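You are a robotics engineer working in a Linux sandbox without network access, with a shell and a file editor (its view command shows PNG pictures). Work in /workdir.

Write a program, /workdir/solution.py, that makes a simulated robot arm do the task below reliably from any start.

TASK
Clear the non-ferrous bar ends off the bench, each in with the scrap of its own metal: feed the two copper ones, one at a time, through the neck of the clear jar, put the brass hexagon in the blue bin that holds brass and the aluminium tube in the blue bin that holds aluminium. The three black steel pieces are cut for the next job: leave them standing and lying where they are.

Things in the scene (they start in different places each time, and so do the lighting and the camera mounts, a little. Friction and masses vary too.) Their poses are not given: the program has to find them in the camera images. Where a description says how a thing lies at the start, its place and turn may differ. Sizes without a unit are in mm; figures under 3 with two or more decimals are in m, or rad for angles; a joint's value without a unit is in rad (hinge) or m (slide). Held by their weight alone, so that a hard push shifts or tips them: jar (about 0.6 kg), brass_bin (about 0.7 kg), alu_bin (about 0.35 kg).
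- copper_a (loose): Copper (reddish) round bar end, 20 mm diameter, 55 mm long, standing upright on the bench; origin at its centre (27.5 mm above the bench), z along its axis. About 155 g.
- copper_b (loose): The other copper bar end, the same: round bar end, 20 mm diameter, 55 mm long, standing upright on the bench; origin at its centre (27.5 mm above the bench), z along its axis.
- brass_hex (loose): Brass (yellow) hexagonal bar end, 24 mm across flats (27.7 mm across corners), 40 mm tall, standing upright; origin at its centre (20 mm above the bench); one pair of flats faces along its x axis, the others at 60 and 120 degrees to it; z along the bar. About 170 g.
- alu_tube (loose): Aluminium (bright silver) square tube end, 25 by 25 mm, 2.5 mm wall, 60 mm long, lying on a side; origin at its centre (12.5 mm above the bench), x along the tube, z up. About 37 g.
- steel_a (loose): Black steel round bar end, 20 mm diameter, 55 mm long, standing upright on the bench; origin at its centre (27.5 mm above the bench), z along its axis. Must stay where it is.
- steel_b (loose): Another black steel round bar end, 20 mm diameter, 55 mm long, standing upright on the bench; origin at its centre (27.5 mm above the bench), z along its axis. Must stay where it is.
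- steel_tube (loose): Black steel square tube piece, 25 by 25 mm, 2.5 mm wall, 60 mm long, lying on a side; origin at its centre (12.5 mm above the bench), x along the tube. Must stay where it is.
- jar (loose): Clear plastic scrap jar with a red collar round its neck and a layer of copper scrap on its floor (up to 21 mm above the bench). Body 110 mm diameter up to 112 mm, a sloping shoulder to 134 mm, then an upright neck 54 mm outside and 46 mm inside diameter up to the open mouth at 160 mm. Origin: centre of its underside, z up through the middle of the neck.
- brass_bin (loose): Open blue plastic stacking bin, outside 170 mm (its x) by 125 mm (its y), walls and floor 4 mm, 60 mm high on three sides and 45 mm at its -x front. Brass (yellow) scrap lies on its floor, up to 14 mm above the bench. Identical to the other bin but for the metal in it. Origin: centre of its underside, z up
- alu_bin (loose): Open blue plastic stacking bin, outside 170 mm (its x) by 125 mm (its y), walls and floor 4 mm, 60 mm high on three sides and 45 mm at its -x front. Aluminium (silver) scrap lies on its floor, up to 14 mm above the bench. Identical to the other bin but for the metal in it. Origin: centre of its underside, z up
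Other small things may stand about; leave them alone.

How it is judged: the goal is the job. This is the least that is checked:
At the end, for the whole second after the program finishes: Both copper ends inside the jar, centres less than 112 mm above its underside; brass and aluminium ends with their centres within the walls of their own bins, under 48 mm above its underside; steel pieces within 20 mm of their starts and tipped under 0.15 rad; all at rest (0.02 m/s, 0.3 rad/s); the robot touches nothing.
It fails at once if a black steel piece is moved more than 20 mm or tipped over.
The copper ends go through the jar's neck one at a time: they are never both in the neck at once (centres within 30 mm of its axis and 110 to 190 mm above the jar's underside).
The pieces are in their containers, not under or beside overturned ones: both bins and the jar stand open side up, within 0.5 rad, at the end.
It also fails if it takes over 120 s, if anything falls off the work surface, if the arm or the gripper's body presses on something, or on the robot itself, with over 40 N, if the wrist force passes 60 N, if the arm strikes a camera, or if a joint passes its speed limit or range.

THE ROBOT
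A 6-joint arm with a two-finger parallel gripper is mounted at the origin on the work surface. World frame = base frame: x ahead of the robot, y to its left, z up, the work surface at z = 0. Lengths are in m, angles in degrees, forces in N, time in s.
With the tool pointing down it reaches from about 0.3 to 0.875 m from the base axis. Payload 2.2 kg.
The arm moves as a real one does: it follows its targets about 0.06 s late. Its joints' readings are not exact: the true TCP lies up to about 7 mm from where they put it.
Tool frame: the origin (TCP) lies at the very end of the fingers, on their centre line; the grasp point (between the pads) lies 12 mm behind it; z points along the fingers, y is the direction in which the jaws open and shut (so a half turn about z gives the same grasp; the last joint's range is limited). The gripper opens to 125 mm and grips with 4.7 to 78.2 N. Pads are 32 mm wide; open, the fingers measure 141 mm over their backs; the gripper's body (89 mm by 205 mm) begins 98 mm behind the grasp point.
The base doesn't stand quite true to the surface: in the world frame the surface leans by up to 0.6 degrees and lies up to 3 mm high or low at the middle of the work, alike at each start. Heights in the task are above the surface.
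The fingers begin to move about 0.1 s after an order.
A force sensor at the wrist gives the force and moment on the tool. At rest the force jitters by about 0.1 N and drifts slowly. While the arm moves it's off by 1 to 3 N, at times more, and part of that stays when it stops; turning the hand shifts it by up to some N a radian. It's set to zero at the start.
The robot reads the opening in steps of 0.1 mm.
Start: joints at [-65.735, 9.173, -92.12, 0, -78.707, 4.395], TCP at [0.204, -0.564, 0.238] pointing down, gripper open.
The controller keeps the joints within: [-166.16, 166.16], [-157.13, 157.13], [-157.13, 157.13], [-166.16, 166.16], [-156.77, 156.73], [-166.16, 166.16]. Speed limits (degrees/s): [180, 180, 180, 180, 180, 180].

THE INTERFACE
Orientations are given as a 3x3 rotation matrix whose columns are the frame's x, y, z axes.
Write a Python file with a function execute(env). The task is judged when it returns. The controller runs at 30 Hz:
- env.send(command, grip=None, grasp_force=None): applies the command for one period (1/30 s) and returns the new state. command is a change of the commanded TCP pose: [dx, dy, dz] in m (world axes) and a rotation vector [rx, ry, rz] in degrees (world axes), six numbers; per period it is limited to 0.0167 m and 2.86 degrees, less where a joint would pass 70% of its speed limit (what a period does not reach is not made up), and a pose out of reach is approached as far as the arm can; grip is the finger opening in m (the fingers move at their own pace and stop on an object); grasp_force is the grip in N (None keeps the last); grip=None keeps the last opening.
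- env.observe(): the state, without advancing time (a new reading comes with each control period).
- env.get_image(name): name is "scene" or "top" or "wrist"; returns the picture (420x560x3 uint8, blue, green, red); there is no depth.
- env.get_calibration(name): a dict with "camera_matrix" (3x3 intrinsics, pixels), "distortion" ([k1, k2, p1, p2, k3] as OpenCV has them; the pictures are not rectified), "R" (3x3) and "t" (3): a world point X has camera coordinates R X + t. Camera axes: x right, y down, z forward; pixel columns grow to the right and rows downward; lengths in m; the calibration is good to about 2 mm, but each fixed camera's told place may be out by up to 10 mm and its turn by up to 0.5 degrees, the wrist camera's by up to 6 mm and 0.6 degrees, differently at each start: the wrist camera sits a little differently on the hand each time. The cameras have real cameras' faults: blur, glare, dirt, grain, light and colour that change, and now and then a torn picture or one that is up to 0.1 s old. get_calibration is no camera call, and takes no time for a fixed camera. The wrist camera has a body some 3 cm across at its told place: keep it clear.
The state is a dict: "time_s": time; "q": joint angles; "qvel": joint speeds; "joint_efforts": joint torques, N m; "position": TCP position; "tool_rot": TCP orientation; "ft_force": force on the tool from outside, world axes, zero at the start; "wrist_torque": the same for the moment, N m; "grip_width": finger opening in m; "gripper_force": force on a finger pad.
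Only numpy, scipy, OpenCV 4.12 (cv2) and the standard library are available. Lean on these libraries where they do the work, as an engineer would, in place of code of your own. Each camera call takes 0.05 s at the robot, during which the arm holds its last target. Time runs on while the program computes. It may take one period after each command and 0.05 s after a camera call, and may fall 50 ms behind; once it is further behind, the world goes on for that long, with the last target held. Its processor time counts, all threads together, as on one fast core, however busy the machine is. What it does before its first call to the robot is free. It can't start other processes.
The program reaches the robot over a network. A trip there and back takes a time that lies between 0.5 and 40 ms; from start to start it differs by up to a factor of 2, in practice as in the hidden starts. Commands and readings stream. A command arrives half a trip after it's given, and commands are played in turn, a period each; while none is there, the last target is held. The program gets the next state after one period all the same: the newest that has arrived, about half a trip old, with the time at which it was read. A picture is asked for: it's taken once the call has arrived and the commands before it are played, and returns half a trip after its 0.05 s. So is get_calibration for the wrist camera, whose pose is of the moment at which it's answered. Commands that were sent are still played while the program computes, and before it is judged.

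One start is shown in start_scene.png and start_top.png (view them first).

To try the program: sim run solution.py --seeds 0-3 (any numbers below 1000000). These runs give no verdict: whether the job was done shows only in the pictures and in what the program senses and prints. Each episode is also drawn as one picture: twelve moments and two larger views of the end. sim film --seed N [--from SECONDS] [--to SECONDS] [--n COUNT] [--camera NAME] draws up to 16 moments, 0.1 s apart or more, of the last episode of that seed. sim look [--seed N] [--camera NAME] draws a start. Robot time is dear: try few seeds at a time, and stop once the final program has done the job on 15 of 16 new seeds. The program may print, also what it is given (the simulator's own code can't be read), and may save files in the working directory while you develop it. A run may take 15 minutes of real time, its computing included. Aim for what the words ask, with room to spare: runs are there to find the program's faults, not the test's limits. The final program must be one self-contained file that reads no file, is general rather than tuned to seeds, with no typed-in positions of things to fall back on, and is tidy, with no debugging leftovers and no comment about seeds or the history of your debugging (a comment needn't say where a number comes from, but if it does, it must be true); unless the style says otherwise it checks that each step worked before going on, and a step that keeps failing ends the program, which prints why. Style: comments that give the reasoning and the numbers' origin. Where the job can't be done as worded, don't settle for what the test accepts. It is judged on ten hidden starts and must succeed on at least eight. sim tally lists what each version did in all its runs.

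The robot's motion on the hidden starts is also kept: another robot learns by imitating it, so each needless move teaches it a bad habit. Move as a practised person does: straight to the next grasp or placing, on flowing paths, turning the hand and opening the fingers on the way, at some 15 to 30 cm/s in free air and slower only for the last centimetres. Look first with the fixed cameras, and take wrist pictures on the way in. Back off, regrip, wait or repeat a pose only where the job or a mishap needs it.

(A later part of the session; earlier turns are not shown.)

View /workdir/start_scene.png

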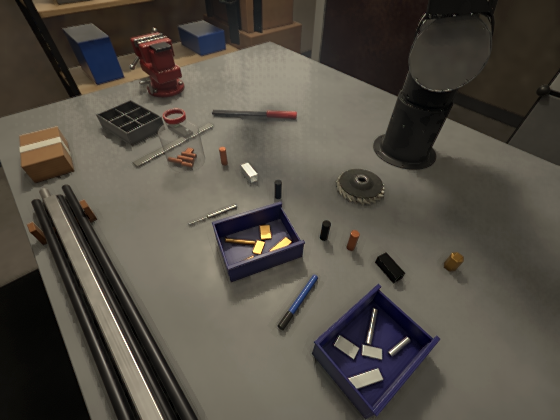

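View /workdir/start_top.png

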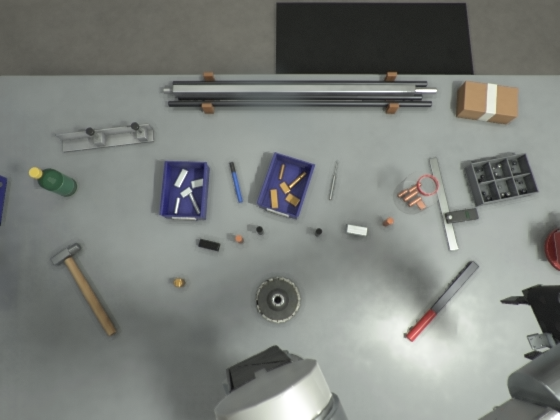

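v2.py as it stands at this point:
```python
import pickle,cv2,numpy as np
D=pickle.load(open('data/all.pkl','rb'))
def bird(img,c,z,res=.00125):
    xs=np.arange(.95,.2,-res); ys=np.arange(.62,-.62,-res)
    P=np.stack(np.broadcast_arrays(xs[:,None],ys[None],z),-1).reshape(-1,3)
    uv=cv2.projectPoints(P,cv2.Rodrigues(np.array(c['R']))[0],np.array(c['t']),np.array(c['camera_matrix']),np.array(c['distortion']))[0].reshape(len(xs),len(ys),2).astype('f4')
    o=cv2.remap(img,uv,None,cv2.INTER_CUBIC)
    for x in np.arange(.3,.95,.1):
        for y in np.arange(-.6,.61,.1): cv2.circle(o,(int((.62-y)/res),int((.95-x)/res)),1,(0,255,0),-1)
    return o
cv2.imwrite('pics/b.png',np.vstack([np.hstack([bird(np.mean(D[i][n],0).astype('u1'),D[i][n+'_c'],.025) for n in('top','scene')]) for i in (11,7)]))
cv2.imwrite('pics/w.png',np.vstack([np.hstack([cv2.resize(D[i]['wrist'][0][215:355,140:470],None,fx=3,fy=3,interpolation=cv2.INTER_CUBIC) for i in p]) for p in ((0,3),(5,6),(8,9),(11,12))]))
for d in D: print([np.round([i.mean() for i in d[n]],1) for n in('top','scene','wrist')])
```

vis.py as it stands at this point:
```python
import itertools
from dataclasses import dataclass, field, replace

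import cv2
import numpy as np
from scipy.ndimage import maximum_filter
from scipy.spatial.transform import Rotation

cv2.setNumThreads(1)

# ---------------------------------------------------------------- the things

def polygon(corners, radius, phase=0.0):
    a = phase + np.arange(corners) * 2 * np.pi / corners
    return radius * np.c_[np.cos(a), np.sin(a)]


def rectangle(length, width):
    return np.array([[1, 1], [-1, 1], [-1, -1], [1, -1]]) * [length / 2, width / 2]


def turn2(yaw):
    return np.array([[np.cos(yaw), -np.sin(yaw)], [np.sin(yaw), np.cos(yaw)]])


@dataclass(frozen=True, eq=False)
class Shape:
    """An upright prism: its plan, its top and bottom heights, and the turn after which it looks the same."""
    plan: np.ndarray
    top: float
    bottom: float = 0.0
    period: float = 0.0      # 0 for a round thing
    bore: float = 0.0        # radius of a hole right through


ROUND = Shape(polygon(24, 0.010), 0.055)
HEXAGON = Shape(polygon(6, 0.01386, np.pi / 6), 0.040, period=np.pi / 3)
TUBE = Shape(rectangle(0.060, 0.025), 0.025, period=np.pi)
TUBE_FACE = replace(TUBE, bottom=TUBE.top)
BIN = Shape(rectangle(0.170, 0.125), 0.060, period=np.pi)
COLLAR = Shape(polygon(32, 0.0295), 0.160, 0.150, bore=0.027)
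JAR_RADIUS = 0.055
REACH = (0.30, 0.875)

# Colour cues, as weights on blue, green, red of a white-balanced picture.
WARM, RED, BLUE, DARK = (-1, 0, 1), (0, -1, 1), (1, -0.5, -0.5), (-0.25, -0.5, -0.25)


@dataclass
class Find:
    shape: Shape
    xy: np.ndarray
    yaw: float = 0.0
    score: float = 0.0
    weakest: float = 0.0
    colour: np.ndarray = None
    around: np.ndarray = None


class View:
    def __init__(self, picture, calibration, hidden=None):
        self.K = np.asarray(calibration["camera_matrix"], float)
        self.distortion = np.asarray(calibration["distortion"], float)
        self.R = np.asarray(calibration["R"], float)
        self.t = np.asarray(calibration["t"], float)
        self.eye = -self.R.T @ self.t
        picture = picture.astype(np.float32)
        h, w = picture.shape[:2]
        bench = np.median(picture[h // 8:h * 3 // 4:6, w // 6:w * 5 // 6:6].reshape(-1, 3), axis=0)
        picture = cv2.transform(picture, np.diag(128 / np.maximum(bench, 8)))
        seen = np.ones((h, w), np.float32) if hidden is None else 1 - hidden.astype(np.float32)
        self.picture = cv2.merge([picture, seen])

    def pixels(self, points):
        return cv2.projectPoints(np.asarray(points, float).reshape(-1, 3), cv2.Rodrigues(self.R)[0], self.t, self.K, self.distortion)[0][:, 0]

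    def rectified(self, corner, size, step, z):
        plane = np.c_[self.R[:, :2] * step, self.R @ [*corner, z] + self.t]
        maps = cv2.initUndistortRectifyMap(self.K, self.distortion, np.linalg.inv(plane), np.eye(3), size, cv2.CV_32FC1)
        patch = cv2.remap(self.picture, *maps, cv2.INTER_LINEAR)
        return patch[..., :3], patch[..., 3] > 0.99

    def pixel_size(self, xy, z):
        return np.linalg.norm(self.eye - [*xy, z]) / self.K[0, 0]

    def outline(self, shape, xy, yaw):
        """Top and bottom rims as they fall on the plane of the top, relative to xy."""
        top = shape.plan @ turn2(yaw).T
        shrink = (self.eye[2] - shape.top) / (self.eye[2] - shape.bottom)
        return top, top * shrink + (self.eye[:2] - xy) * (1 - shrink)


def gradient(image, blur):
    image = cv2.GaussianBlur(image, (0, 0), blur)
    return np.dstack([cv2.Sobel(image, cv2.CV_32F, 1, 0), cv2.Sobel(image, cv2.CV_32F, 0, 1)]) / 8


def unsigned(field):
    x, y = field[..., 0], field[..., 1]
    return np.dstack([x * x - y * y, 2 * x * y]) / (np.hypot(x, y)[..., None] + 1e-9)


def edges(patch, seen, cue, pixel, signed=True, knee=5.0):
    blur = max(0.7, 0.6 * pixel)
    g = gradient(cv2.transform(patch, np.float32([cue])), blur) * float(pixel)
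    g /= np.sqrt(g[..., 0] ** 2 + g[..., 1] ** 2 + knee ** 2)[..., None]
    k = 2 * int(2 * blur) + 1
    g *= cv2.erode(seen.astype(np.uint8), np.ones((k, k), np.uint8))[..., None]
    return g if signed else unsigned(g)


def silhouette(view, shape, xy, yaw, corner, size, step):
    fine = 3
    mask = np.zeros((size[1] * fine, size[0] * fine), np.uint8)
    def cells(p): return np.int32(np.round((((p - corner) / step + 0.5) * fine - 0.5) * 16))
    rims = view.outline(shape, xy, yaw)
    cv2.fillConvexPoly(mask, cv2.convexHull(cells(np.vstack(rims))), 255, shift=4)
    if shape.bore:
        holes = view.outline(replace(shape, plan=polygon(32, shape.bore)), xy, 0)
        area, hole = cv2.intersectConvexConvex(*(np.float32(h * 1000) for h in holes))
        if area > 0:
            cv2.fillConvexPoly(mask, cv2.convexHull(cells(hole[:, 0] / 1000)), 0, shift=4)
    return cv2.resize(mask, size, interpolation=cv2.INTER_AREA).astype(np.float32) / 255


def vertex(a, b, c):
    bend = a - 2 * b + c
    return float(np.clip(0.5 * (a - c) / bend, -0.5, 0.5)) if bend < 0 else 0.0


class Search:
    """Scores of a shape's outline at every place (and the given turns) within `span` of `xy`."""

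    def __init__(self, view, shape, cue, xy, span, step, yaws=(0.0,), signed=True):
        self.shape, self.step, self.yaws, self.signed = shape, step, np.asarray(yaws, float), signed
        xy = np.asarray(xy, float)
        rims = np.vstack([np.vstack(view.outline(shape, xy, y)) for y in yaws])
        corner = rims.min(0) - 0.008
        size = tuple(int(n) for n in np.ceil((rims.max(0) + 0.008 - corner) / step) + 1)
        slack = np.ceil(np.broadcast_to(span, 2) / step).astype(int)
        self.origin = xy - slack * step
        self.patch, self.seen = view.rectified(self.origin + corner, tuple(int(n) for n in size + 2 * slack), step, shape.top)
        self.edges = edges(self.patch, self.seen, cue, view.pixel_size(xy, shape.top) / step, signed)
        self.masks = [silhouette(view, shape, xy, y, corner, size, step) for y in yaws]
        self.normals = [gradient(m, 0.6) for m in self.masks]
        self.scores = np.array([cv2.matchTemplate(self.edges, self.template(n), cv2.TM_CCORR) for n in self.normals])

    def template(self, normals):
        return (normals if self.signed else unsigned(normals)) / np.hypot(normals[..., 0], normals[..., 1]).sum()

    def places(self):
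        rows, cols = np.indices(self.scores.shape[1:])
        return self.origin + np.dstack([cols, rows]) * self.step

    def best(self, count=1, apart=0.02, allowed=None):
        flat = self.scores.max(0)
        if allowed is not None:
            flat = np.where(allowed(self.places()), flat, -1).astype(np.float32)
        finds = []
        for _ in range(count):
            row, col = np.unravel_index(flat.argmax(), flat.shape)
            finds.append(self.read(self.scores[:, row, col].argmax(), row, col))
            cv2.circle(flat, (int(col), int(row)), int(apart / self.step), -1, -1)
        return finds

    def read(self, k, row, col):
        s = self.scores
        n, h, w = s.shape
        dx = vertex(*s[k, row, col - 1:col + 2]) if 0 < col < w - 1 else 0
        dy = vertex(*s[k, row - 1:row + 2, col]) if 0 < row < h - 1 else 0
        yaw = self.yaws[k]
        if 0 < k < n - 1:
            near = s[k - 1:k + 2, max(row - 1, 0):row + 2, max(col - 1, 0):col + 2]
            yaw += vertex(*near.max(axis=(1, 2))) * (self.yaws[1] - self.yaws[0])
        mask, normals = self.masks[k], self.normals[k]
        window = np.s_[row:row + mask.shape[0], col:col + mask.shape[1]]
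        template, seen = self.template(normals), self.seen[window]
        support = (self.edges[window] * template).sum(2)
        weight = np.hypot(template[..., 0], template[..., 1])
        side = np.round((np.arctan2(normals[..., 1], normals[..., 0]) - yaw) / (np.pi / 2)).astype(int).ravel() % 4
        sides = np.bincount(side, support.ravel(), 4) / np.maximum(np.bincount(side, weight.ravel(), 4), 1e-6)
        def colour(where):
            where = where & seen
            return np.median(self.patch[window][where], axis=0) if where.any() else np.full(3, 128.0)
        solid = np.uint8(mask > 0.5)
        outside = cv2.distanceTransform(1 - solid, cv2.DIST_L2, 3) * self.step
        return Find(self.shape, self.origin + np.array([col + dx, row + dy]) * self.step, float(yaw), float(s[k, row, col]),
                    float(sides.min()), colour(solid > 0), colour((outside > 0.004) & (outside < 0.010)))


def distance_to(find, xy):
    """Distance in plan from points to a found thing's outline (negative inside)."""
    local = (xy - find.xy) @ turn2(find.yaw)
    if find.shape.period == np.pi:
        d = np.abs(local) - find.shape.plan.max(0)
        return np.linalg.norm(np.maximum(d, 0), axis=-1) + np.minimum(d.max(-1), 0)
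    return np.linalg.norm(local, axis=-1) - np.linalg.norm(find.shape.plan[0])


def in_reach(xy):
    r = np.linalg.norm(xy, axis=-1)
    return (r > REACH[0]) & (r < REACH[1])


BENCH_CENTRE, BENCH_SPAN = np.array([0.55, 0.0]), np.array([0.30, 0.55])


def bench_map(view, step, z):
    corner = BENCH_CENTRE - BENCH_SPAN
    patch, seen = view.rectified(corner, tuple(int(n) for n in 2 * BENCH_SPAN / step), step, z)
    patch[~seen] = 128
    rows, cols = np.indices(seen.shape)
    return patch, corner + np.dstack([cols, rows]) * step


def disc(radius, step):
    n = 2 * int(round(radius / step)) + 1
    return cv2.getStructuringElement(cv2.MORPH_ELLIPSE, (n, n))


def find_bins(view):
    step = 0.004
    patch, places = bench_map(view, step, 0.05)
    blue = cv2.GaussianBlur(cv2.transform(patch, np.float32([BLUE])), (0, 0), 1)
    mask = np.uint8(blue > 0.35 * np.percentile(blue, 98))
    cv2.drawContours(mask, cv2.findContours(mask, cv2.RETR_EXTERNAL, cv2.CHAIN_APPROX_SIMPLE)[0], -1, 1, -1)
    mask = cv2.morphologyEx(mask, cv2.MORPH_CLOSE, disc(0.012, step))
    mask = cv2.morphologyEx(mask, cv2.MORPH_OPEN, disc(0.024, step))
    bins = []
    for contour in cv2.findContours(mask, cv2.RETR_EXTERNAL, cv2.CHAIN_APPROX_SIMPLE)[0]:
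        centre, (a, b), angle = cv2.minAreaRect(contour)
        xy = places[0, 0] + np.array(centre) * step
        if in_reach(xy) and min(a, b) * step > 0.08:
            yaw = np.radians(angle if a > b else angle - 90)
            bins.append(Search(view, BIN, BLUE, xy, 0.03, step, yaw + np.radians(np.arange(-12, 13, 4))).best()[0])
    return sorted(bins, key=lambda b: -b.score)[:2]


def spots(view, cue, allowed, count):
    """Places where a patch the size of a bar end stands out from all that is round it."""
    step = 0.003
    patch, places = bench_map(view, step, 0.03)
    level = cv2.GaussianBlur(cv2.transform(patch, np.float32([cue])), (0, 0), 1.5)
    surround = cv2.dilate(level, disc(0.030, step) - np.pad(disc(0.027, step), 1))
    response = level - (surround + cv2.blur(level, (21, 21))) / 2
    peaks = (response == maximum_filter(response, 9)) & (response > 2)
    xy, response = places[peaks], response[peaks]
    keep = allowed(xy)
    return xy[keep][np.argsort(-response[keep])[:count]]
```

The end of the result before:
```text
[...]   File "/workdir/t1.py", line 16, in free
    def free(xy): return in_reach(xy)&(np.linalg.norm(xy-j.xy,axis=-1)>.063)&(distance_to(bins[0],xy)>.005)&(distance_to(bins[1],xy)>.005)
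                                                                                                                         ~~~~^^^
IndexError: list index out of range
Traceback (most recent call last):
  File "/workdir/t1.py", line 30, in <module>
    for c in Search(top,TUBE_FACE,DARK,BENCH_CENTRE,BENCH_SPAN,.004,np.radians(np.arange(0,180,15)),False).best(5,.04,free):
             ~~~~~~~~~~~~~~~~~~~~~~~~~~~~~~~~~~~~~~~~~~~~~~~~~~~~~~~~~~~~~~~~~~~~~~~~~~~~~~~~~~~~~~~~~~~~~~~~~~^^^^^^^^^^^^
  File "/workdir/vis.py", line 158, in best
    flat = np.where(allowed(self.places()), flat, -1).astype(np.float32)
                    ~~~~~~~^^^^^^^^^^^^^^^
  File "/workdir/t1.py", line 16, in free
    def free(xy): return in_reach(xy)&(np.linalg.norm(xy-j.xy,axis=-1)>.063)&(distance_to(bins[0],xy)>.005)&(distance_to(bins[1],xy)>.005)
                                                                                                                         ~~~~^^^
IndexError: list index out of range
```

```bash
cd /workdir; cat > v2.py <<'E'
import pickle,sys
from vis import *
D=pickle.load(open('data/all.pkl','rb'))
def b(i,n):
    v=View(np.mean(D[i][n][:2],0),D[i][n+'_c'])
    p,_=v.rectified((.3,-.5),(330,700),.0014,.025)
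    return np.clip(p.transpose(1,0,2)[::-1,::-1]*1.3,0,255).astype('u1')
cv2.imwrite('pics/b.png',np.vstack([np.hstack([b(int(i),n) for n in('top','scene')]) for i in sys.argv[1:]]))
E
python3 v2.py 8 18 27 32 39
```

View /workdir/pics/b.png

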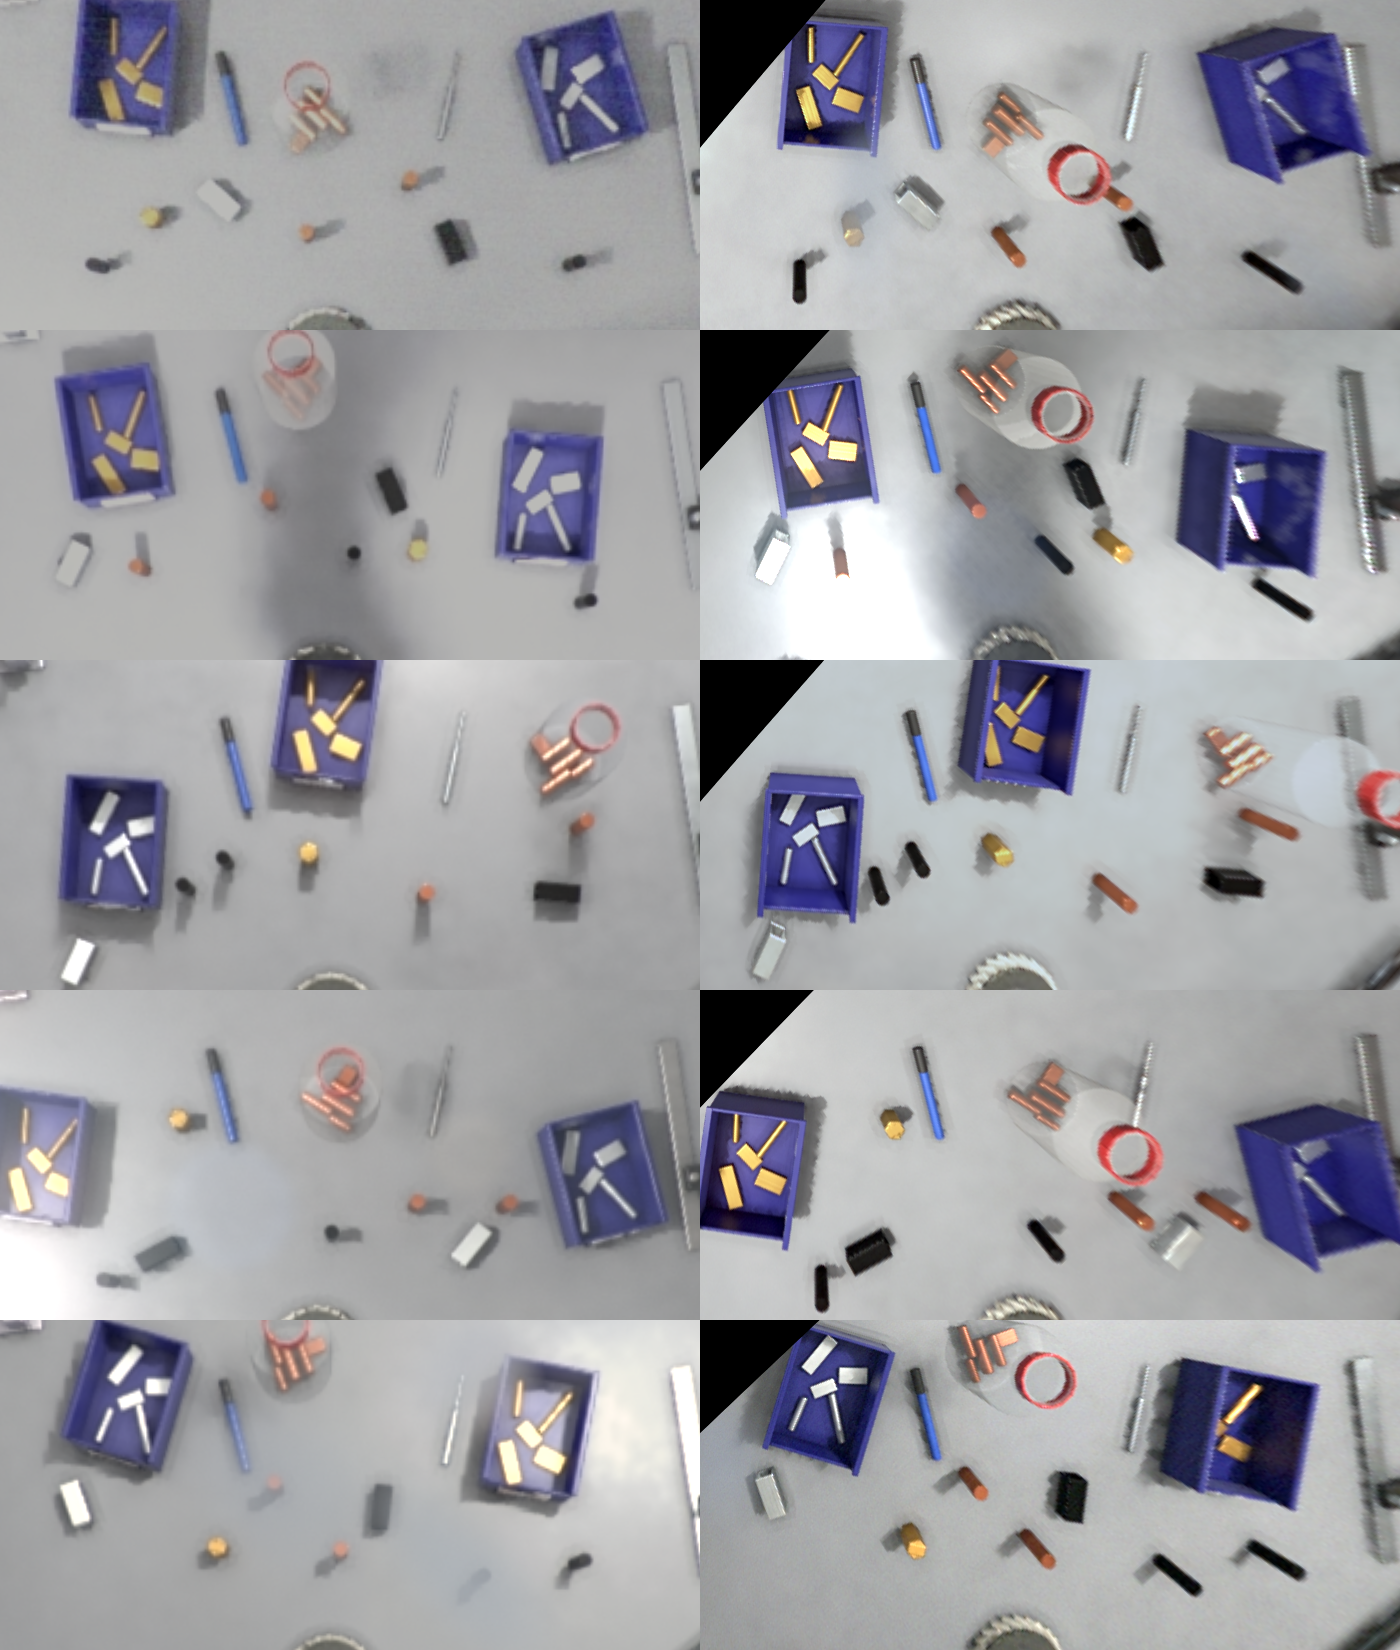

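```bash
cd /workdir; python3 - <<'E'
s=open('vis.py').read()
s=s[:s.index('def find_bins')]
s=s.replace('''def unsigned(field):
    x, y = field[..., 0], field[..., 1]
    return np.dstack([x * x - y * y, 2 * x * y]) / (np.hypot(x, y)[..., None] + 1e-9)


''','')
a=s.index('def edges');b=s.index('def silhouette')
s=s[:a]+'''def edges(level, seen, pixel):
    blur = max(0.7, 0.6 * pixel)
    g = gradient(level, blur)
    size = np.hypot(g[..., 0], g[..., 1])
    k = 2 * int(2 * blur) + 1
    seen = cv2.erode(np.uint8(seen), np.ones((k, k), np.uint8))
    grain = np.percentile(size[::2, ::2][seen[::2, ::2] > 0], 30) if seen[::2, ::2].any() else 0
    knee = float(np.clip(4 * grain, 1.5 / pixel, 5 / pixel))
    return g * (seen / np.sqrt(size ** 2 + knee ** 2))[..., None]


'''+s[b:]
s=s.replace(', signed=True):','):').replace('self.shape, self.step, self.yaws, self.signed = shape, step, np.asarray(yaws, float), signed','self.shape, self.step, self.yaws = shape, step, np.asarray(yaws, float)')
s=s.replace('edges(self.patch, self.seen, cue, view.pixel_size(xy, shape.top) / step, signed)','edges(cv2.transform(self.patch, np.float32([cue])), self.seen, view.pixel_size(xy, shape.top) / step)')
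s=s.replace('(normals if self.signed else unsigned(normals))','normals')
s=s.replace('''WARM, RED, BLUE, DARK = (-1, 0, 1), (0, -1, 1), (1, -0.5, -0.5), (-0.25, -0.5, -0.25)''','''WARM, RED, BLUE = (-1, 0, 1), (0, -1, 1), (1, -0.5, -0.5)
BRIGHT, DARK = (0.25, 0.5, 0.25), (-0.25, -0.5, -0.25)''')
s=s[:s.index('def bench_map')]
s+='''
def bench_map(view, cue, step, heights):
    corner, size = BENCH_CENTRE - BENCH_SPAN, tuple(int(n) for n in 2 * BENCH_SPAN / step)
    levels = []
    for z in heights:
        patch, seen = view.rectified(corner, size, step, z)
        levels.append(np.where(seen, cv2.transform(patch, np.float32([cue])), np.float32(128 * sum(cue))))
    return np.min(levels, axis=0), corner


def peaks(response, corner, step, apart, allowed, count):
    n = 2 * int(apart / step) + 1
    rows, cols = np.nonzero((response == cv2.dilate(response, np.ones((n, n), np.uint8))) & (response > 1))
    xy = corner + np.c_[cols, rows] * step
    order = np.argsort(-response[rows, cols])
    return xy[order][allowed(xy[order])][:count]


def disc(radius, step):
    n = 2 * int(round(radius / step)) + 1
    return cv2.getStructuringElement(cv2.MORPH_ELLIPSE, (n, n))


def spots(view, cue, allowed, count):
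    """Places where a patch the size of a bar end stands out from all that is round it."""
    step = 0.004
    level, corner = bench_map(view, cue, step, (0.01, 0.035))
    level = cv2.GaussianBlur(level, (0, 0), 1.0)
    surround = cv2.dilate(level, disc(0.032, step) - np.pad(disc(0.028, step), 1))
    return peaks(level - (surround + cv2.blur(level, (15, 15))) / 2, corner, step, 0.02, allowed, count)


def fan(middle, half, step):
    return middle + np.radians(np.arange(-half, half + 1, step))


def find_bins(top):
    step = 0.005
    blue, corner = bench_map(top, BLUE, step, (0.05,))
    bins = []
    for xy in peaks(cv2.GaussianBlur(np.maximum(blue, 0), (0, 0), 0.05 / step), corner, step, 0.06, in_reach, 3):
        rough = Search(top, BIN, BLUE, xy, 0.04, 0.008, fan(0, 90, 15)).best()[0]
        bins.append(Search(top, BIN, BLUE, rough.xy, 0.012, 0.004, fan(rough.yaw, 12, 4)).best()[0])
        if sum(b.score > 0.5 for b in bins) == 2:
            break
    return sorted(bins, key=lambda b: -b.score)[:2]


def yellowness(view, bin_):
    patch, _ = view.rectified(bin_.xy - 0.045, (30, 30), 0.003, 0.014)
    return np.percentile(cv2.transform(patch, np.float32([WARM])), 90)


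def hue(*finds):
    b, g, r = sum(f.colour - f.around * f.colour.mean() / f.around.mean() for f in finds)
    return np.degrees(np.arctan2(g - b, r - g))


def align(scene, containers):
    told, seen = [], []
    for thing, cue in containers:
        found = Search(scene, thing.shape, cue, thing.xy, 0.045, 0.004, [thing.yaw]).best()[0]
        if found.score > 0.35:
            told.append([*thing.xy, thing.shape.top] - scene.eye)
            seen.append([*found.xy, thing.shape.top] - scene.eye)
    if len(told) > 1:
        scene.R = scene.R @ Rotation.align_vectors(seen, told)[0].as_matrix()
        scene.t = -scene.R @ scene.eye


def uprights(views, cue, allowed, count):
    places = []
    for view in views:
        for xy in spots(view, cue, allowed, count + 1):
            if all(np.linalg.norm(xy - p) > 0.02 for p in places):
                places.append(xy)
    pairs = [[Search(view, ROUND, cue, xy, 0.016, 0.002).best()[0] for view in views] for xy in places]
    pairs.sort(key=lambda pair: -sum(f.score + f.weakest for f in pair))
    kept = []
    for pair in pairs:
        if all(np.linalg.norm(a.xy - b.xy) > 0.015 for other in kept for a, b in zip(pair, other)):
            kept.append(pair)
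    return kept


def tubes(views, allowed):
    top, scene = views
    search = Search(top, TUBE_FACE, BRIGHT, BENCH_CENTRE, BENCH_SPAN, 0.005, fan(0, 80, 20))
    found = []
    for cue in BRIGHT, DARK:
        fits = [Search(top, TUBE_FACE, cue, c.xy, 0.008, 0.002, fan(c.yaw, 14, 7)).best()[0] for c in search.best(4, 0.04, allowed)]
        found.append(sorted(fits, key=lambda f: -f.score - f.weakest))
        search.scores = -search.scores
    return found
'''
open('vis.py','w').write(s)
E
cat > t1.py <<'E'
import pickle,time,sys
from vis import *
np.set_printoptions(precision=3,suppress=True,linewidth=200)
D=pickle.load(open('data/all.pkl','rb'))
for i,d in enumerate(D):
    T=[time.process_time()]
    def tk(): T.append(time.process_time())
    top=View(np.mean(d['top'][:2],0),d['top_c']); sc=View(np.mean(d['scene'][:2],0),d['scene_c']);tk()
    bins=find_bins(top);tk()
    j=Search(top,replace(COLLAR,bottom=.16,bore=.025),RED,BENCH_CENTRE,BENCH_SPAN,.004).best(1,.05,in_reach)[0]
    j=Search(top,COLLAR,RED,j.xy,.01,.002).best()[0];tk()
    align(sc,[(j,RED)]+[(b,BLUE) for b in bins]);tk()
    def free(xy): return in_reach(xy)&(np.linalg.norm(xy-j.xy,axis=-1)>.063)&(distance_to(bins[0],xy)>.008)&(distance_to(bins[1],xy)>.008)
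    w=uprights((top,sc),WARM,free,3);tk()
    al,st=tubes((top,sc),free);tk()
    k=uprights((top,sc),DARK,lambda xy:free(xy)&np.all([distance_to(f,xy)>.012 for f in [p[0] for p in w[:3]]+[st[0]]],0),2);tk()
    f2=lambda L:' '.join('%.2f/%.2f'%(p[0].score,p[1].score) for p in L)
    print(i,'B%.2f'%min(b.score for b in bins),[int(yellowness(top,b)) for b in bins],'J%.2f'%j.score,'W',f2(w[:4]),[int(hue(*p)) for p in w[:3]],'off',max(int(1000*np.linalg.norm(p[0].xy-p[1].xy)) for p in w[:3]),'K',f2(k[:3]),'A',' '.join('%.2f/%.2f'%(f.score,f.weakest) for f in al[:2]),'S',' '.join('%.2f/%.2f'%(f.score,f.weakest) for f in st[:2]),
     'gap',[int(1000*x) for x in (min(distance_to(b,p[0].xy) for b in bins for p in w[:3]),min(distance_to(b,al[0].xy) for b in bins),min(np.linalg.norm(p[0].xy-j.xy) for p in w[:3]),np.linalg.norm(al[0].xy-j.xy),min(np.linalg.norm(p[0].xy-q[0].xy) for p in w[:3] for q in k[:2]))])
print(np.diff(T))
E
python3 t1.py
```

```text
0 B0.79 [0, 67] J0.88 W 0.95/0.91 0.96/0.89 0.95/0.31 0.67/0.17 [22, 21, 59] off 20 K 0.96/0.95 0.95/0.56 0.87/0.58 A 0.97/0.96 0.82/0.34 S 0.91/0.87 0.86/0.80 gap [41, 113, 370, 462, 200]
1 B0.83 [5, 69] J0.73 W 0.96/0.97 0.96/0.78 0.98/0.81 0.07/0.39 [29, 28, 56] off 11 K 0.96/0.95 0.96/0.97 0.95/0.75 A 0.95/0.83 0.72/0.49 S 0.98/0.89 0.86/0.80 gap [54, 290, 266, 181, 75]
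2 B0.88 [57, 0] J0.82 W 0.97/0.97 0.96/0.94 0.95/0.82 0.68/0.25 [28, 26, 62] off 16 K 0.97/0.96 0.96/0.99 0.93/0.72 A 0.95/0.93 0.74/0.39 S 0.95/0.89 0.88/0.75 gap [86, 143, 123, 468, 68]
3 B0.76 [0, 70] J0.79 W 0.95/0.96 0.94/0.98 0.96/0.88 0.65/0.34 [32, 24, 66] off 10 K 0.93/0.98 0.93/0.97 0.91/0.69 A 0.93/0.86 0.75/0.11 S 0.91/0.81 0.86/0.66 gap [93, 351, 194, 114, 84]
4 B0.87 [56, -2] J0.80 W 0.97/0.93 0.96/0.94 0.96/0.78 0.32/0.10 [22, 22, 63] off 15 K 0.96/0.99 0.93/0.97 0.88/0.54 A 0.93/0.88 0.40/0.22 S 0.95/0.89 0.87/0.81 gap [95, 71, 280, 567, 105]
5 B0.82 [-2, 65] J0.68 W 0.97/0.98 0.96/0.98 0.96/0.80 0.23/0.47 [33, 23, 58] off 7 K 0.98/0.99 0.98/0.97 0.73/0.76 A 0.95/0.92 0.53/0.07 S 0.94/0.89 0.86/0.79 gap [131, 140, 152, 518, 96]
6 B0.83 [55, 11] J0.86 W 0.94/0.90 0.93/0.88 0.97/0.80 0.73/0.31 [28, 37, 65] off 7 K 0.97/0.97 0.96/0.95 0.94/0.53 A 0.95/0.91 0.49/0.10 S 0.94/0.93 0.89/0.84 gap [54, 62, 211, 511, 156]
7 B0.86 [-1, 71] J0.86 W 0.95/0.96 0.96/0.94 0.94/0.79 0.67/0.31 [27, 24, 65] off 16 K 0.94/0.98 0.93/0.98 0.89/0.63 A 0.96/0.94 0.56/0.02 S 0.95/0.89 0.91/0.74 gap [189, 86, 157, 457, 225]
8 B0.91 [-1, 49] J0.72 W 0.97/0.95 0.96/0.76 0.95/0.73 0.19/0.55 [31, 29, 73] off 15 K 0.98/0.98 0.95/0.96 0.81/0.71 A 0.91/0.86 0.74/0.28 S 0.95/0.92 0.84/0.71 gap [126, 124, 165, 176, 101]
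9 B0.93 [-1, 72] J0.60 W 0.97/0.97 0.97/0.82 0.96/0.66 0.45/0.40 [18, 23, 50] off 19 K 0.97/0.98 0.97/0.95 0.78/0.37 A 0.96/0.93 0.62/0.24 S 0.93/0.87 0.88/0.83 gap [71, 204, 113, 167, 61]
10 B0.81 [-2, 73] J0.85 W 0.98/0.98 0.96/0.97 0.96/0.91 0.04/0.46 [24, 21, 65] off 7 K 0.96/0.98 0.92/0.96 0.65/0.86 A 0.97/0.95 0.60/0.03 S 0.90/0.88 0.88/0.81 gap [52, 119, 180, 358, 53]
11 B0.90 [3, 31] J0.74 W 0.93/0.98 0.86/0.99 0.94/0.91 0.22/0.25 [22, 24, 71] off 3 K 0.95/0.98 0.98/0.96 0.95/0.66 A 0.90/0.72 0.53/0.09 S 0.97/0.93 0.78/0.67 gap [84, 109, 240, 380, 78]
12 B0.79 [0, 77] J0.76 W 0.96/0.98 0.95/0.97 0.96/0.84 0.68/0.32 [21, 26, 66] off 16 K 0.93/0.98 0.90/0.96 0.83/0.95 A 0.95/0.94 0.84/0.41 S 0.87/0.74 0.82/0.76 gap [84, 114, 132, 356, 80]
13 B0.92 [3, 73] J0.81 W 0.95/0.89 0.95/0.85 0.96/0.80 0.41/0.07 [24, 37, 64] off 9 K 0.97/0.94 0.96/0.97 0.90/0.78 A 0.96/0.94 0.74/0.34 S 0.92/0.85 0.90/0.78 gap [74, 87, 247, 392, 158]
14 B0.94 [71, 5] J0.73 W 0.96/0.96 0.96/0.95 0.98/0.84 0.26/0.52 [24, 24, 52] off 9 K 0.96/0.97 0.95/0.96 0.59/0.28 A 0.94/0.92 0.82/0.07 S 0.86/0.69 0.82/0.62 gap [55, 73, 121, 252, 79]
15 B0.86 [71, 2] J0.73 W 0.96/0.96 0.96/0.87 0.94/0.93 0.38/0.12 [37, 63, 30] off 12 K 0.93/0.96 0.94/0.82 0.85/0.34 A 0.97/0.95 0.83/0.10 S 0.87/0.77 0.84/0.80 gap [48, 346, 259, 300, 113]
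16 B0.87 [-2, 70] J0.70 W 0.97/0.97 0.96/0.94 0.96/0.92 0.73/0.30 [18, 22, 57] off 6 K 0.97/0.98 0.95/0.97 0.56/0.15 A 0.96/0.92 0.82/0.13 S 0.97/0.91 0.91/0.88 gap [61, 65, 294, 209, 93]
17 B0.93 [0, 59] J0.72 W 0.96/0.98 0.95/0.96 0.97/0.88 0.04/0.56 [28, 25, 64] off 6 K 0.95/0.97 0.96/0.98 0.95/0.68 A 0.96/0.94 0.53/0.01 S 0.97/0.91 0.90/0.85 gap [55, 176, 198, 251, 143]
18 B0.89 [2, 48] J0.77 W 0.96/0.96 0.96/0.90 0.97/0.81 0.07/0.55 [16, 21, 71] off 9 K 0.98/0.98 0.90/0.95 0.80/0.39 A 0.90/0.87 0.63/0.26 S 0.97/0.95 0.84/0.77 gap [102, 85, 162, 401, 89]
19 B0.78 [0, 73] J0.83 W 0.97/0.86 0.96/0.84 0.97/0.84 0.48/0.35 [27, 15, 65] off 13 K 0.96/0.96 0.93/0.84 0.88/0.61 A 0.93/0.90 0.78/0.07 S 0.91/0.87 0.86/0.82 gap [88, 210, 134, 440, 70]
20 B0.92 [2, 56] J0.66 W 0.97/0.99 0.96/0.99 0.97/0.92 0.16/0.84 [19, 20, 59] off 4 K 0.96/0.97 0.95/0.91 0.79/0.52 A 0.96/0.93 0.67/0.39 S 0.96/0.94 0.85/0.79 gap [114, 129, 220, 287, 59]
21 B0.84 [66, 2] J0.63 W 0.97/0.99 0.96/0.98 0.98/0.84 0.14/0.47 [23, 26, 62] off 11 K 0.95/0.97 0.93/0.92 0.70/0.58 A 0.98/0.96 0.82/0.16 S 0.96/0.91 0.87/0.79 gap [44, 347, 137, 173, 61]
22 B0.92 [0, 61] J0.86 W 0.96/0.98 0.95/0.97 0.97/0.89 0.17/0.56 [24, 25, 70] off 9 K 0.96/0.99 0.97/0.98 0.90/0.59 A 0.95/0.90 0.84/0.34 S 0.88/0.73 0.88/0.72 gap [53, 257, 206, 185, 83]
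23 B0.91 [4, 63] J0.88 W 0.98/0.96 0.97/0.81 0.96/0.76 0.65/0.18 [27, 20, 55] off 42 K 0.92/0.92 0.96/0.88 0.91/0.65 A 0.95/0.92 0.51/0.17 S 0.97/0.91 0.85/0.69 gap [95, 68, 235, 256, 206]
24 B0.88 [73, -2] J0.84 W 0.97/0.97 0.96/0.95 0.97/0.88 0.78/0.24 [18, 23, 60] off 6 K 0.98/0.99 0.95/0.98 0.95/0.61 A 0.96/0.89 0.56/0.14 S 0.97/0.95 0.87/0.82 gap [66, 141, 224, 696, 73]
25 B0.89 [75, -4] J0.79 W 0.96/0.98 0.97/0.98 0.95/0.83 0.59/0.24 [26, 24, 61] off 11 K 0.94/0.97 0.91/0.66 0.84/0.60 A 0.94/0.91 0.74/0.33 S 0.91/0.87 0.92/0.81 gap [44, 271, 210, 271, 78]
26 B0.83 [0, 68] J0.61 W 0.96/0.96 0.96/0.97 0.97/0.85 0.24/0.41 [20, 24, 64] off 13 K 0.95/0.97 0.94/0.97 0.88/0.39 A 0.96/0.94 0.80/0.34 S 0.93/0.77 0.80/0.55 gap [85, 154, 108, 269, 112]
27 B0.82 [-1, 84] J0.85 W 0.97/0.99 0.97/0.98 0.97/0.89 0.36/0.05 [24, 20, 68] off 7 K 0.97/0.98 0.95/0.94 0.95/0.76 A 0.97/0.96 0.82/0.28 S 0.93/0.89 0.84/0.59 gap [106, 84, 95, 740, 117]
28 B0.83 [52, 0] J0.64 W 0.96/0.96 0.97/0.97 0.96/0.79 0.36/0.24 [29, 25, 60] off 14 K 0.97/0.97 0.95/0.99 0.81/0.80 A 0.96/0.95 0.82/0.45 S 0.94/0.81 0.76/0.58 gap [105, 156, 139, 572, 112]
29 B0.90 [-4, 68] J0.79 W 0.97/0.95 0.96/0.95 0.98/0.83 0.12/0.53 [18, 25, 67] off 5 K 0.95/0.93 0.90/0.96 0.91/0.72 A 0.97/0.95 0.82/0.31 S 0.94/0.93 0.94/0.80 gap [50, 249, 344, 166, 63]
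30 B0.88 [62, 0] J0.80 W 0.96/0.97 0.96/0.96 0.95/0.86 0.40/0.32 [33, 22, 62] off 10 K 0.95/0.98 0.63/0.91 0.88/0.60 A 0.96/0.88 0.84/0.10 S 0.89/0.86 0.91/0.84 gap [90, 74, 146, 638, 115]
31 B0.84 [60, 0] J0.78 W 0.92/0.96 0.94/0.94 0.95/0.91 0.20/0.61 [14, 19, 59] off 5 K 0.95/0.97 0.93/0.98 0.91/0.66 A 0.95/0.91 0.46/0.26 S 0.94/0.90 0.81/0.76 gap [57, 187, 308, 222, 76]
32 B0.84 [-2, 75] J0.64 W 0.96/0.98 0.95/0.98 0.92/0.93 0.39/0.30 [19, 20, 60] off 7 K 0.95/0.98 0.90/0.97 0.51/0.52 A 0.96/0.92 0.58/0.07 S 0.91/0.87 0.89/0.80 gap [71, 134, 178, 271, 127]
33 B0.92 [-1, 63] J0.87 W 0.98/0.98 0.96/0.96 0.97/0.85 0.64/0.11 [23, 27, 60] off 17 K 0.96/0.98 0.95/0.98 0.78/0.49 A 0.97/0.95 0.71/0.28 S 0.97/0.91 0.84/0.72 gap [55, 114, 285, 433, 111]
34 B0.87 [67, -15] J0.85 W 0.96/0.94 0.96/0.91 0.96/0.83 0.34/0.38 [22, 20, 59] off 6 K 0.95/0.98 0.88/0.97 0.91/0.47 A 0.97/0.96 0.84/0.24 S 0.93/0.86 0.87/0.69 gap [66, 108, 144, 301, 99]
35 B0.93 [65, 0] J0.68 W 0.97/0.98 0.96/0.98 0.97/0.77 0.21/0.51 [24, 17, 67] off 8 K 0.96/0.99 0.95/0.93 0.77/0.36 A 0.95/0.86 0.72/0.44 S 0.94/0.84 0.90/0.84 gap [42, 251, 284, 273, 134]
36 B0.89 [1, 81] J0.75 W 0.98/0.98 0.95/0.96 0.97/0.84 0.38/0.53 [27, 37, 61] off 12 K 0.98/0.99 0.96/0.98 0.79/0.56 A 0.96/0.94 0.44/0.03 S 0.95/0.86 0.91/0.76 gap [79, 107, 174, 245, 127]
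37 B0.84 [46, 1] J0.87 W 0.97/0.99 0.96/0.98 0.96/0.83 0.76/0.33 [29, 22, 56] off 21 K 0.97/0.99 0.92/0.98 0.88/0.60 A 0.93/0.85 0.56/0.05 S 0.96/0.89 0.89/0.84 gap [64, 306, 297, 188, 161]
38 B0.87 [0, 54] J0.61 W 0.95/0.90 0.95/0.88 0.94/0.61 0.02/0.54 [34, 32, 51] off 13 K 0.93/0.97 0.88/0.91 0.86/0.80 A 0.96/0.94 0.80/0.32 S 0.93/0.89 0.80/0.47 gap [50, 117, 147, 167, 195]
39 B0.84 [13, 50] J0.80 W 0.97/0.96 0.86/0.95 0.96/0.88 0.73/0.28 [24, 19, 62] off 5 K 0.85/0.99 0.83/0.70 0.62/0.48 A 0.98/0.97 0.83/0.11 S 0.89/0.77 0.85/0.73 gap [143, 80, 172, 363, 143]
[0.015 0.205 0.043 0.025 0.061 0.407 0.076]
```

```bash
cd /workdir; python3 -m cProfile -s tottime t1.py | grep -A16 tottime; cat > f1.py <<'E'
import pickle
from vis import *
from scipy.optimize import minimize
from scipy.ndimage import map_coordinates
np.set_printoptions(precision=2,suppress=True,linewidth=200)
D=pickle.load(open('data/all.pkl','rb'))
d=D[0];c=d['wrist_c'];s=d['s2'];R=np.array(c['R']);t=np.array(c['t'])
Rt=R@s['tool_rot'];tt=R@s['position']+t
K=np.array(c['camera_matrix']);dist=np.array(c['distortion'])
def model(g):
    w0,w1,t0,t1=g
    segs=[]
    for sg in(1,-1):
        A=[w0,sg*62.5,0];B=[-w0,sg*62.5,0];C=[-w1,sg*62.5,-45];E=[w0,sg*(62.5+t0),0];F=[w1,sg*(62.5+t1),-45]
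        for p,q in((A,B),(B,C),(F,E),(E,A)):
            p,q=(np.array(p),np.array(q)) if sg>0 else (np.array(q),np.array(p))
            n=12 if np.linalg.norm(p-q)>12 else 3
            for u in (np.arange(n)+.5)/n: segs.append([p+(q-p)*u,p+(q-p)*(u+.01)])
    return np.array(segs)/1000
def score(G,S,x):
    P=S.reshape(-1,3)-x[:3]/1000
    if len(x)>3: P=P@Rotation.from_rotvec([0,0,np.radians(x[3])]).as_matrix().T
    uv=cv2.projectPoints(P,cv2.Rodrigues(Rt)[0],tt,K,dist)[0].reshape(-1,2,2)
    tg=uv[:,1]-uv[:,0];tg/=np.linalg.norm(tg,axis=1)[:,None]
    gx=map_coordinates(G[...,0],uv[:,0,::-1].T,order=1);gy=map_coordinates(G[...,1],uv[:,0,::-1].T,order=1)
    return np.mean(gx*tg[:,1]-gy*tg[:,0])
Gs=[]
for d in D:
    v=View(d['wrist'][0],c); g=gradient(v.picture[...,1].copy(),1.3); Gs.append(g/np.sqrt((g**2).sum(2)+20**2)[...,None])
g=np.array([14.5,16,5,8.]);S=model(g)
X=[]
for G in Gs:
    x=max((np.array([a,b,0,0.]) for a in range(-9,10,2) for b in range(-9,10,2)),key=lambda x:score(G,S,x));X.append(x)
for it in range(4):
    X=[minimize(lambda x:-score(G,S,x),x,method='Nelder-Mead',options=dict(initial_simplex=x+np.vstack([np.zeros(4),np.diag([1,1,2,.5])]),xatol=.05,fatol=1e-3)).x for G,x in zip(Gs,X)]
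    def f(g):
        S=model(g);return -np.mean([score(G,S,x) for G,x in zip(Gs,X)])
    r=minimize(f,g,method='Nelder-Mead',options=dict(xatol=.05,fatol=1e-3));g=r.x;S=model(g);print(g,r.fun)
X=np.array(X);print(np.c_[X,[score(G,S,x) for G,x in zip(Gs,X)]]);print(X.mean(0),X.std(0))
pickle.dump(X,open('data/mount.pkl','wb'))
E
python3 f1.py
```

```text
   ncalls  tottime  percall  cumtime  percall filename:lineno(function)
     4508   29.183    0.006   29.183    0.006 {matchTemplate}
    40883    1.326    0.000    1.326    0.000 {method 'reduce' of 'numpy.ufunc' objects}
     1908    0.855    0.000    0.855    0.000 {remap}
        1    0.671    0.671    0.671    0.671 {built-in method _pickle.load}
     1748    0.454    0.000    1.760    0.001 vis.py:164(read)
     1988    0.424    0.000    0.424    0.000 {transform}
     6256    0.400    0.000    0.554    0.000 vis.py:146(template)
     1468    0.325    0.000   33.957    0.023 vis.py:132(__init__)
     1468    0.322    0.000    1.334    0.001 vis.py:99(edges)
     6176    0.277    0.000    0.277    0.000 {GaussianBlur}
      751    0.274    0.000    0.274    0.000 {method 'read' of '_io.BufferedReader' objects}
    67/64    0.271    0.004    0.281    0.004 {built-in method _imp.create_dynamic}
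     9136    0.236    0.000    0.373    0.000 vis.py:87(outline)
     1908    0.231    0.000    0.231    0.000 {initUndistortRectifyMap}
     1120    0.227    0.000    0.757    0.001 vis.py:189(distance_to)
     1908    0.225    0.000    1.656    0.001 vis.py:78(rectified)
[13.71 18.22  8.48  4.02] -0.04301476835947855
[13.13 18.85  9.4   3.18] -0.05191163892497523
[12.12 19.61 11.52  1.47] -0.06624392666061243
[12.03 19.98 12.    0.74] -0.10070018415348696
[[  6.75  11.59  -0.4   -2.94   0.05]
 [  2.64  -6.21  -4.83  -2.27   0.14]
 [ -0.25 -11.14   1.69  -1.14   0.14]
 [  8.1   16.45  11.92  -5.08   0.09]
 [ -0.17 -13.39   7.48   0.1    0.12]
 [-12.75  -9.57 -21.59 -15.58   0.2 ]
 [ -4.41 -13.22  -0.13  -0.49   0.14]
 [  3.07 -10.96   4.11  -2.46   0.13]
 [  1.75  11.13  -6.44   4.29   0.05]
 [  0.86 -10.1    3.25   0.32   0.09]
 [  1.02  -8.2   -1.42  -2.04   0.13]
 [  0.59  16.06   8.66   0.28   0.08]
 [ -1.93   4.08   7.     1.51   0.04]
 [ -2.96  -9.37   1.99   0.51   0.03]
 [ 11.78 -16.61  -7.37 -16.1    0.16]
 [ -2.43  -7.84   8.83  -0.93   0.13]
 [ -1.7   -8.87  -0.37  -1.89   0.14]
 [ -2.55  -9.9   -0.99  -1.47   0.12]
 [  0.05  -9.46   6.57  -3.86   0.04]
 [  3.21 -10.24   1.9   -0.28   0.14]
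 [  1.21 -11.69   4.57  -0.05   0.13]
 [ -7.14 -10.33   3.49  -2.04   0.02]
 [  0.3   10.89  -7.89   3.08   0.06]
 [ 20.36   8.43  -2.32   5.99   0.11]
 [  2.24 -10.81   4.33  -1.04   0.11]
 [ -2.52  -8.17   1.69  -1.98   0.13]
 [  1.58  -8.34   3.24  -0.96   0.13]
 [  1.27  10.8   -6.33   1.03   0.04]
 [ -2.93  -9.54  -0.35  -0.17   0.12]
 [  4.13 -11.59   3.27  -0.02   0.13]
 [ -7.56  -8.79  -3.37  -0.1    0.06]
 [ -2.36   9.21  -1.76   0.18   0.05]
 [  0.47  -9.49  -1.75  -1.36   0.14]
 [ -5.81 -11.21   0.36   0.46   0.12]
 [ -6.71  -9.14  -4.47  -0.29   0.03]
 [  2.97 -11.4   -6.99  -2.08   0.12]
 [ -6.15  -9.88  -2.01   1.59   0.03]
 [ -1.61 -11.36  -0.36  -1.52   0.15]
 [-10.96  -8.86   2.12  -2.43   0.04]
 [-14.87 -13.     8.41 -11.54   0.14]]
[-0.59 -5.5   0.34 -1.57] [6.16 9.19 5.95 4.2 ]
```

```bash
cd /workdir; sed -i 's/np.mean(gx\*tg\[:,1\]-gy\*tg\[:,0\])/np.mean(-gx*tg[:,1]+gy*tg[:,0])/' f1.py; python3 f1.py; python3 - <<'E'
import cv2,numpy as np,time
from scipy import fft
cv2.setNumThreads(1)
for a,b in (((140,240),(20,20)),((60,60),(45,45)),((130,130),(60,60))):
  I=np.random.rand(*a).astype('f4');T=np.random.rand(*b).astype('f4')
  for n,f in (('mt',lambda:cv2.matchTemplate(I,T,cv2.TM_CCORR)),('f2',lambda:cv2.filter2D(I,-1,T)),('fft',lambda:fft.irfft2(fft.rfft2(I)*np.conj(fft.rfft2(T,I.shape))))):
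    f();t=time.process_time()
    for _ in range(20):f()
    print(a,n,(time.process_time()-t)*50)
E
```

```text
[14.57 16.76  7.05  6.55] -0.7277854647799907
[14.67 16.52  7.16  7.09] -0.7334724299441719
[14.76 16.25  7.2   7.56] -0.7369253030290415
[14.84 16.14  7.23  7.82] -0.7390543128855103
[[ 3.89 -0.56  3.36 -0.42  0.66]
 [ 3.15  4.91  2.85 -0.24  0.76]
 [ 0.47  0.76  4.26 -0.06  0.77]
 [ 5.02 -0.56  0.89  0.47  0.66]
 [ 1.12 -0.95  6.13 -0.17  0.76]
 [-0.47  0.71 -2.43 -0.36  0.8 ]
 [-3.58 -0.79 -0.45  0.26  0.81]
 [ 1.08  2.15  3.6  -0.33  0.73]
 [ 0.28 -1.86  3.26  0.08  0.68]
 [ 2.24  2.36  3.03  0.54  0.66]
 [ 4.01  4.82 -1.36 -0.26  0.79]
 [ 5.39 -1.66  0.07  0.28  0.81]
 [ 0.57 -2.67  4.75  0.25  0.73]
 [ 3.15 -0.36  2.64 -0.1   0.7 ]
 [-1.05  1.51  5.41  0.04  0.72]
 [ 0.39  6.48  5.73 -0.07  0.72]
 [ 1.83  3.87  1.79  0.41  0.72]
 [-2.64  1.39  6.06  0.53  0.78]
 [ 4.23 -0.14  5.84  0.3   0.74]
 [ 4.03  1.42  4.85  0.29  0.68]
 [ 0.82  0.75  4.18 -0.24  0.8 ]
 [ 2.45 -0.12  7.1   0.3   0.71]
 [ 2.41 -0.18 -0.37 -0.24  0.77]
 [-1.21  0.11  3.5   0.04  0.79]
 [ 5.53  2.28  3.13  0.3   0.71]
 [-4.18  5.59 -0.06 -0.31  0.72]
 [ 3.01  4.98  1.99 -0.46  0.73]
 [ 0.03 -3.39 -0.13  0.04  0.75]
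 [-2.46  3.11 -0.74  0.05  0.59]
 [ 3.81  0.34  4.4  -0.51  0.78]
 [ 3.56  0.97 -1.11 -0.04  0.73]
 [-2.3  -4.17  2.86  0.6   0.81]
 [ 0.33  1.9   4.03  0.31  0.74]
 [-4.77  0.87  0.87  0.38  0.79]
 [ 4.21  2.61  2.66  0.1   0.71]
 [ 4.28 -0.15 -2.2  -0.29  0.75]
 [-0.42 -1.38 -1.16 -0.09  0.75]
 [ 1.77  1.9  -1.84  0.2   0.76]
 [ 3.68 -0.36  3.51  0.28  0.75]
 [-1.32 -1.77  1.87 -0.19  0.71]]
[1.31 0.87 2.32 0.04] [2.7  2.39 2.57 0.3 ]
(140, 240) mt 0.43568124999999736
(140, 240) f2 17.277739149999995
(140, 240) fft 1.0760073000000037
(60, 60) mt 3.7502546999999997
(60, 60) f2 6.368602499999998
(60, 60) fft 0.2012495000000003
(130, 130) mt 0.7892389500000041
(130, 130) f2 10.956130349999993
(130, 130) fft 0.29157840000000323
```

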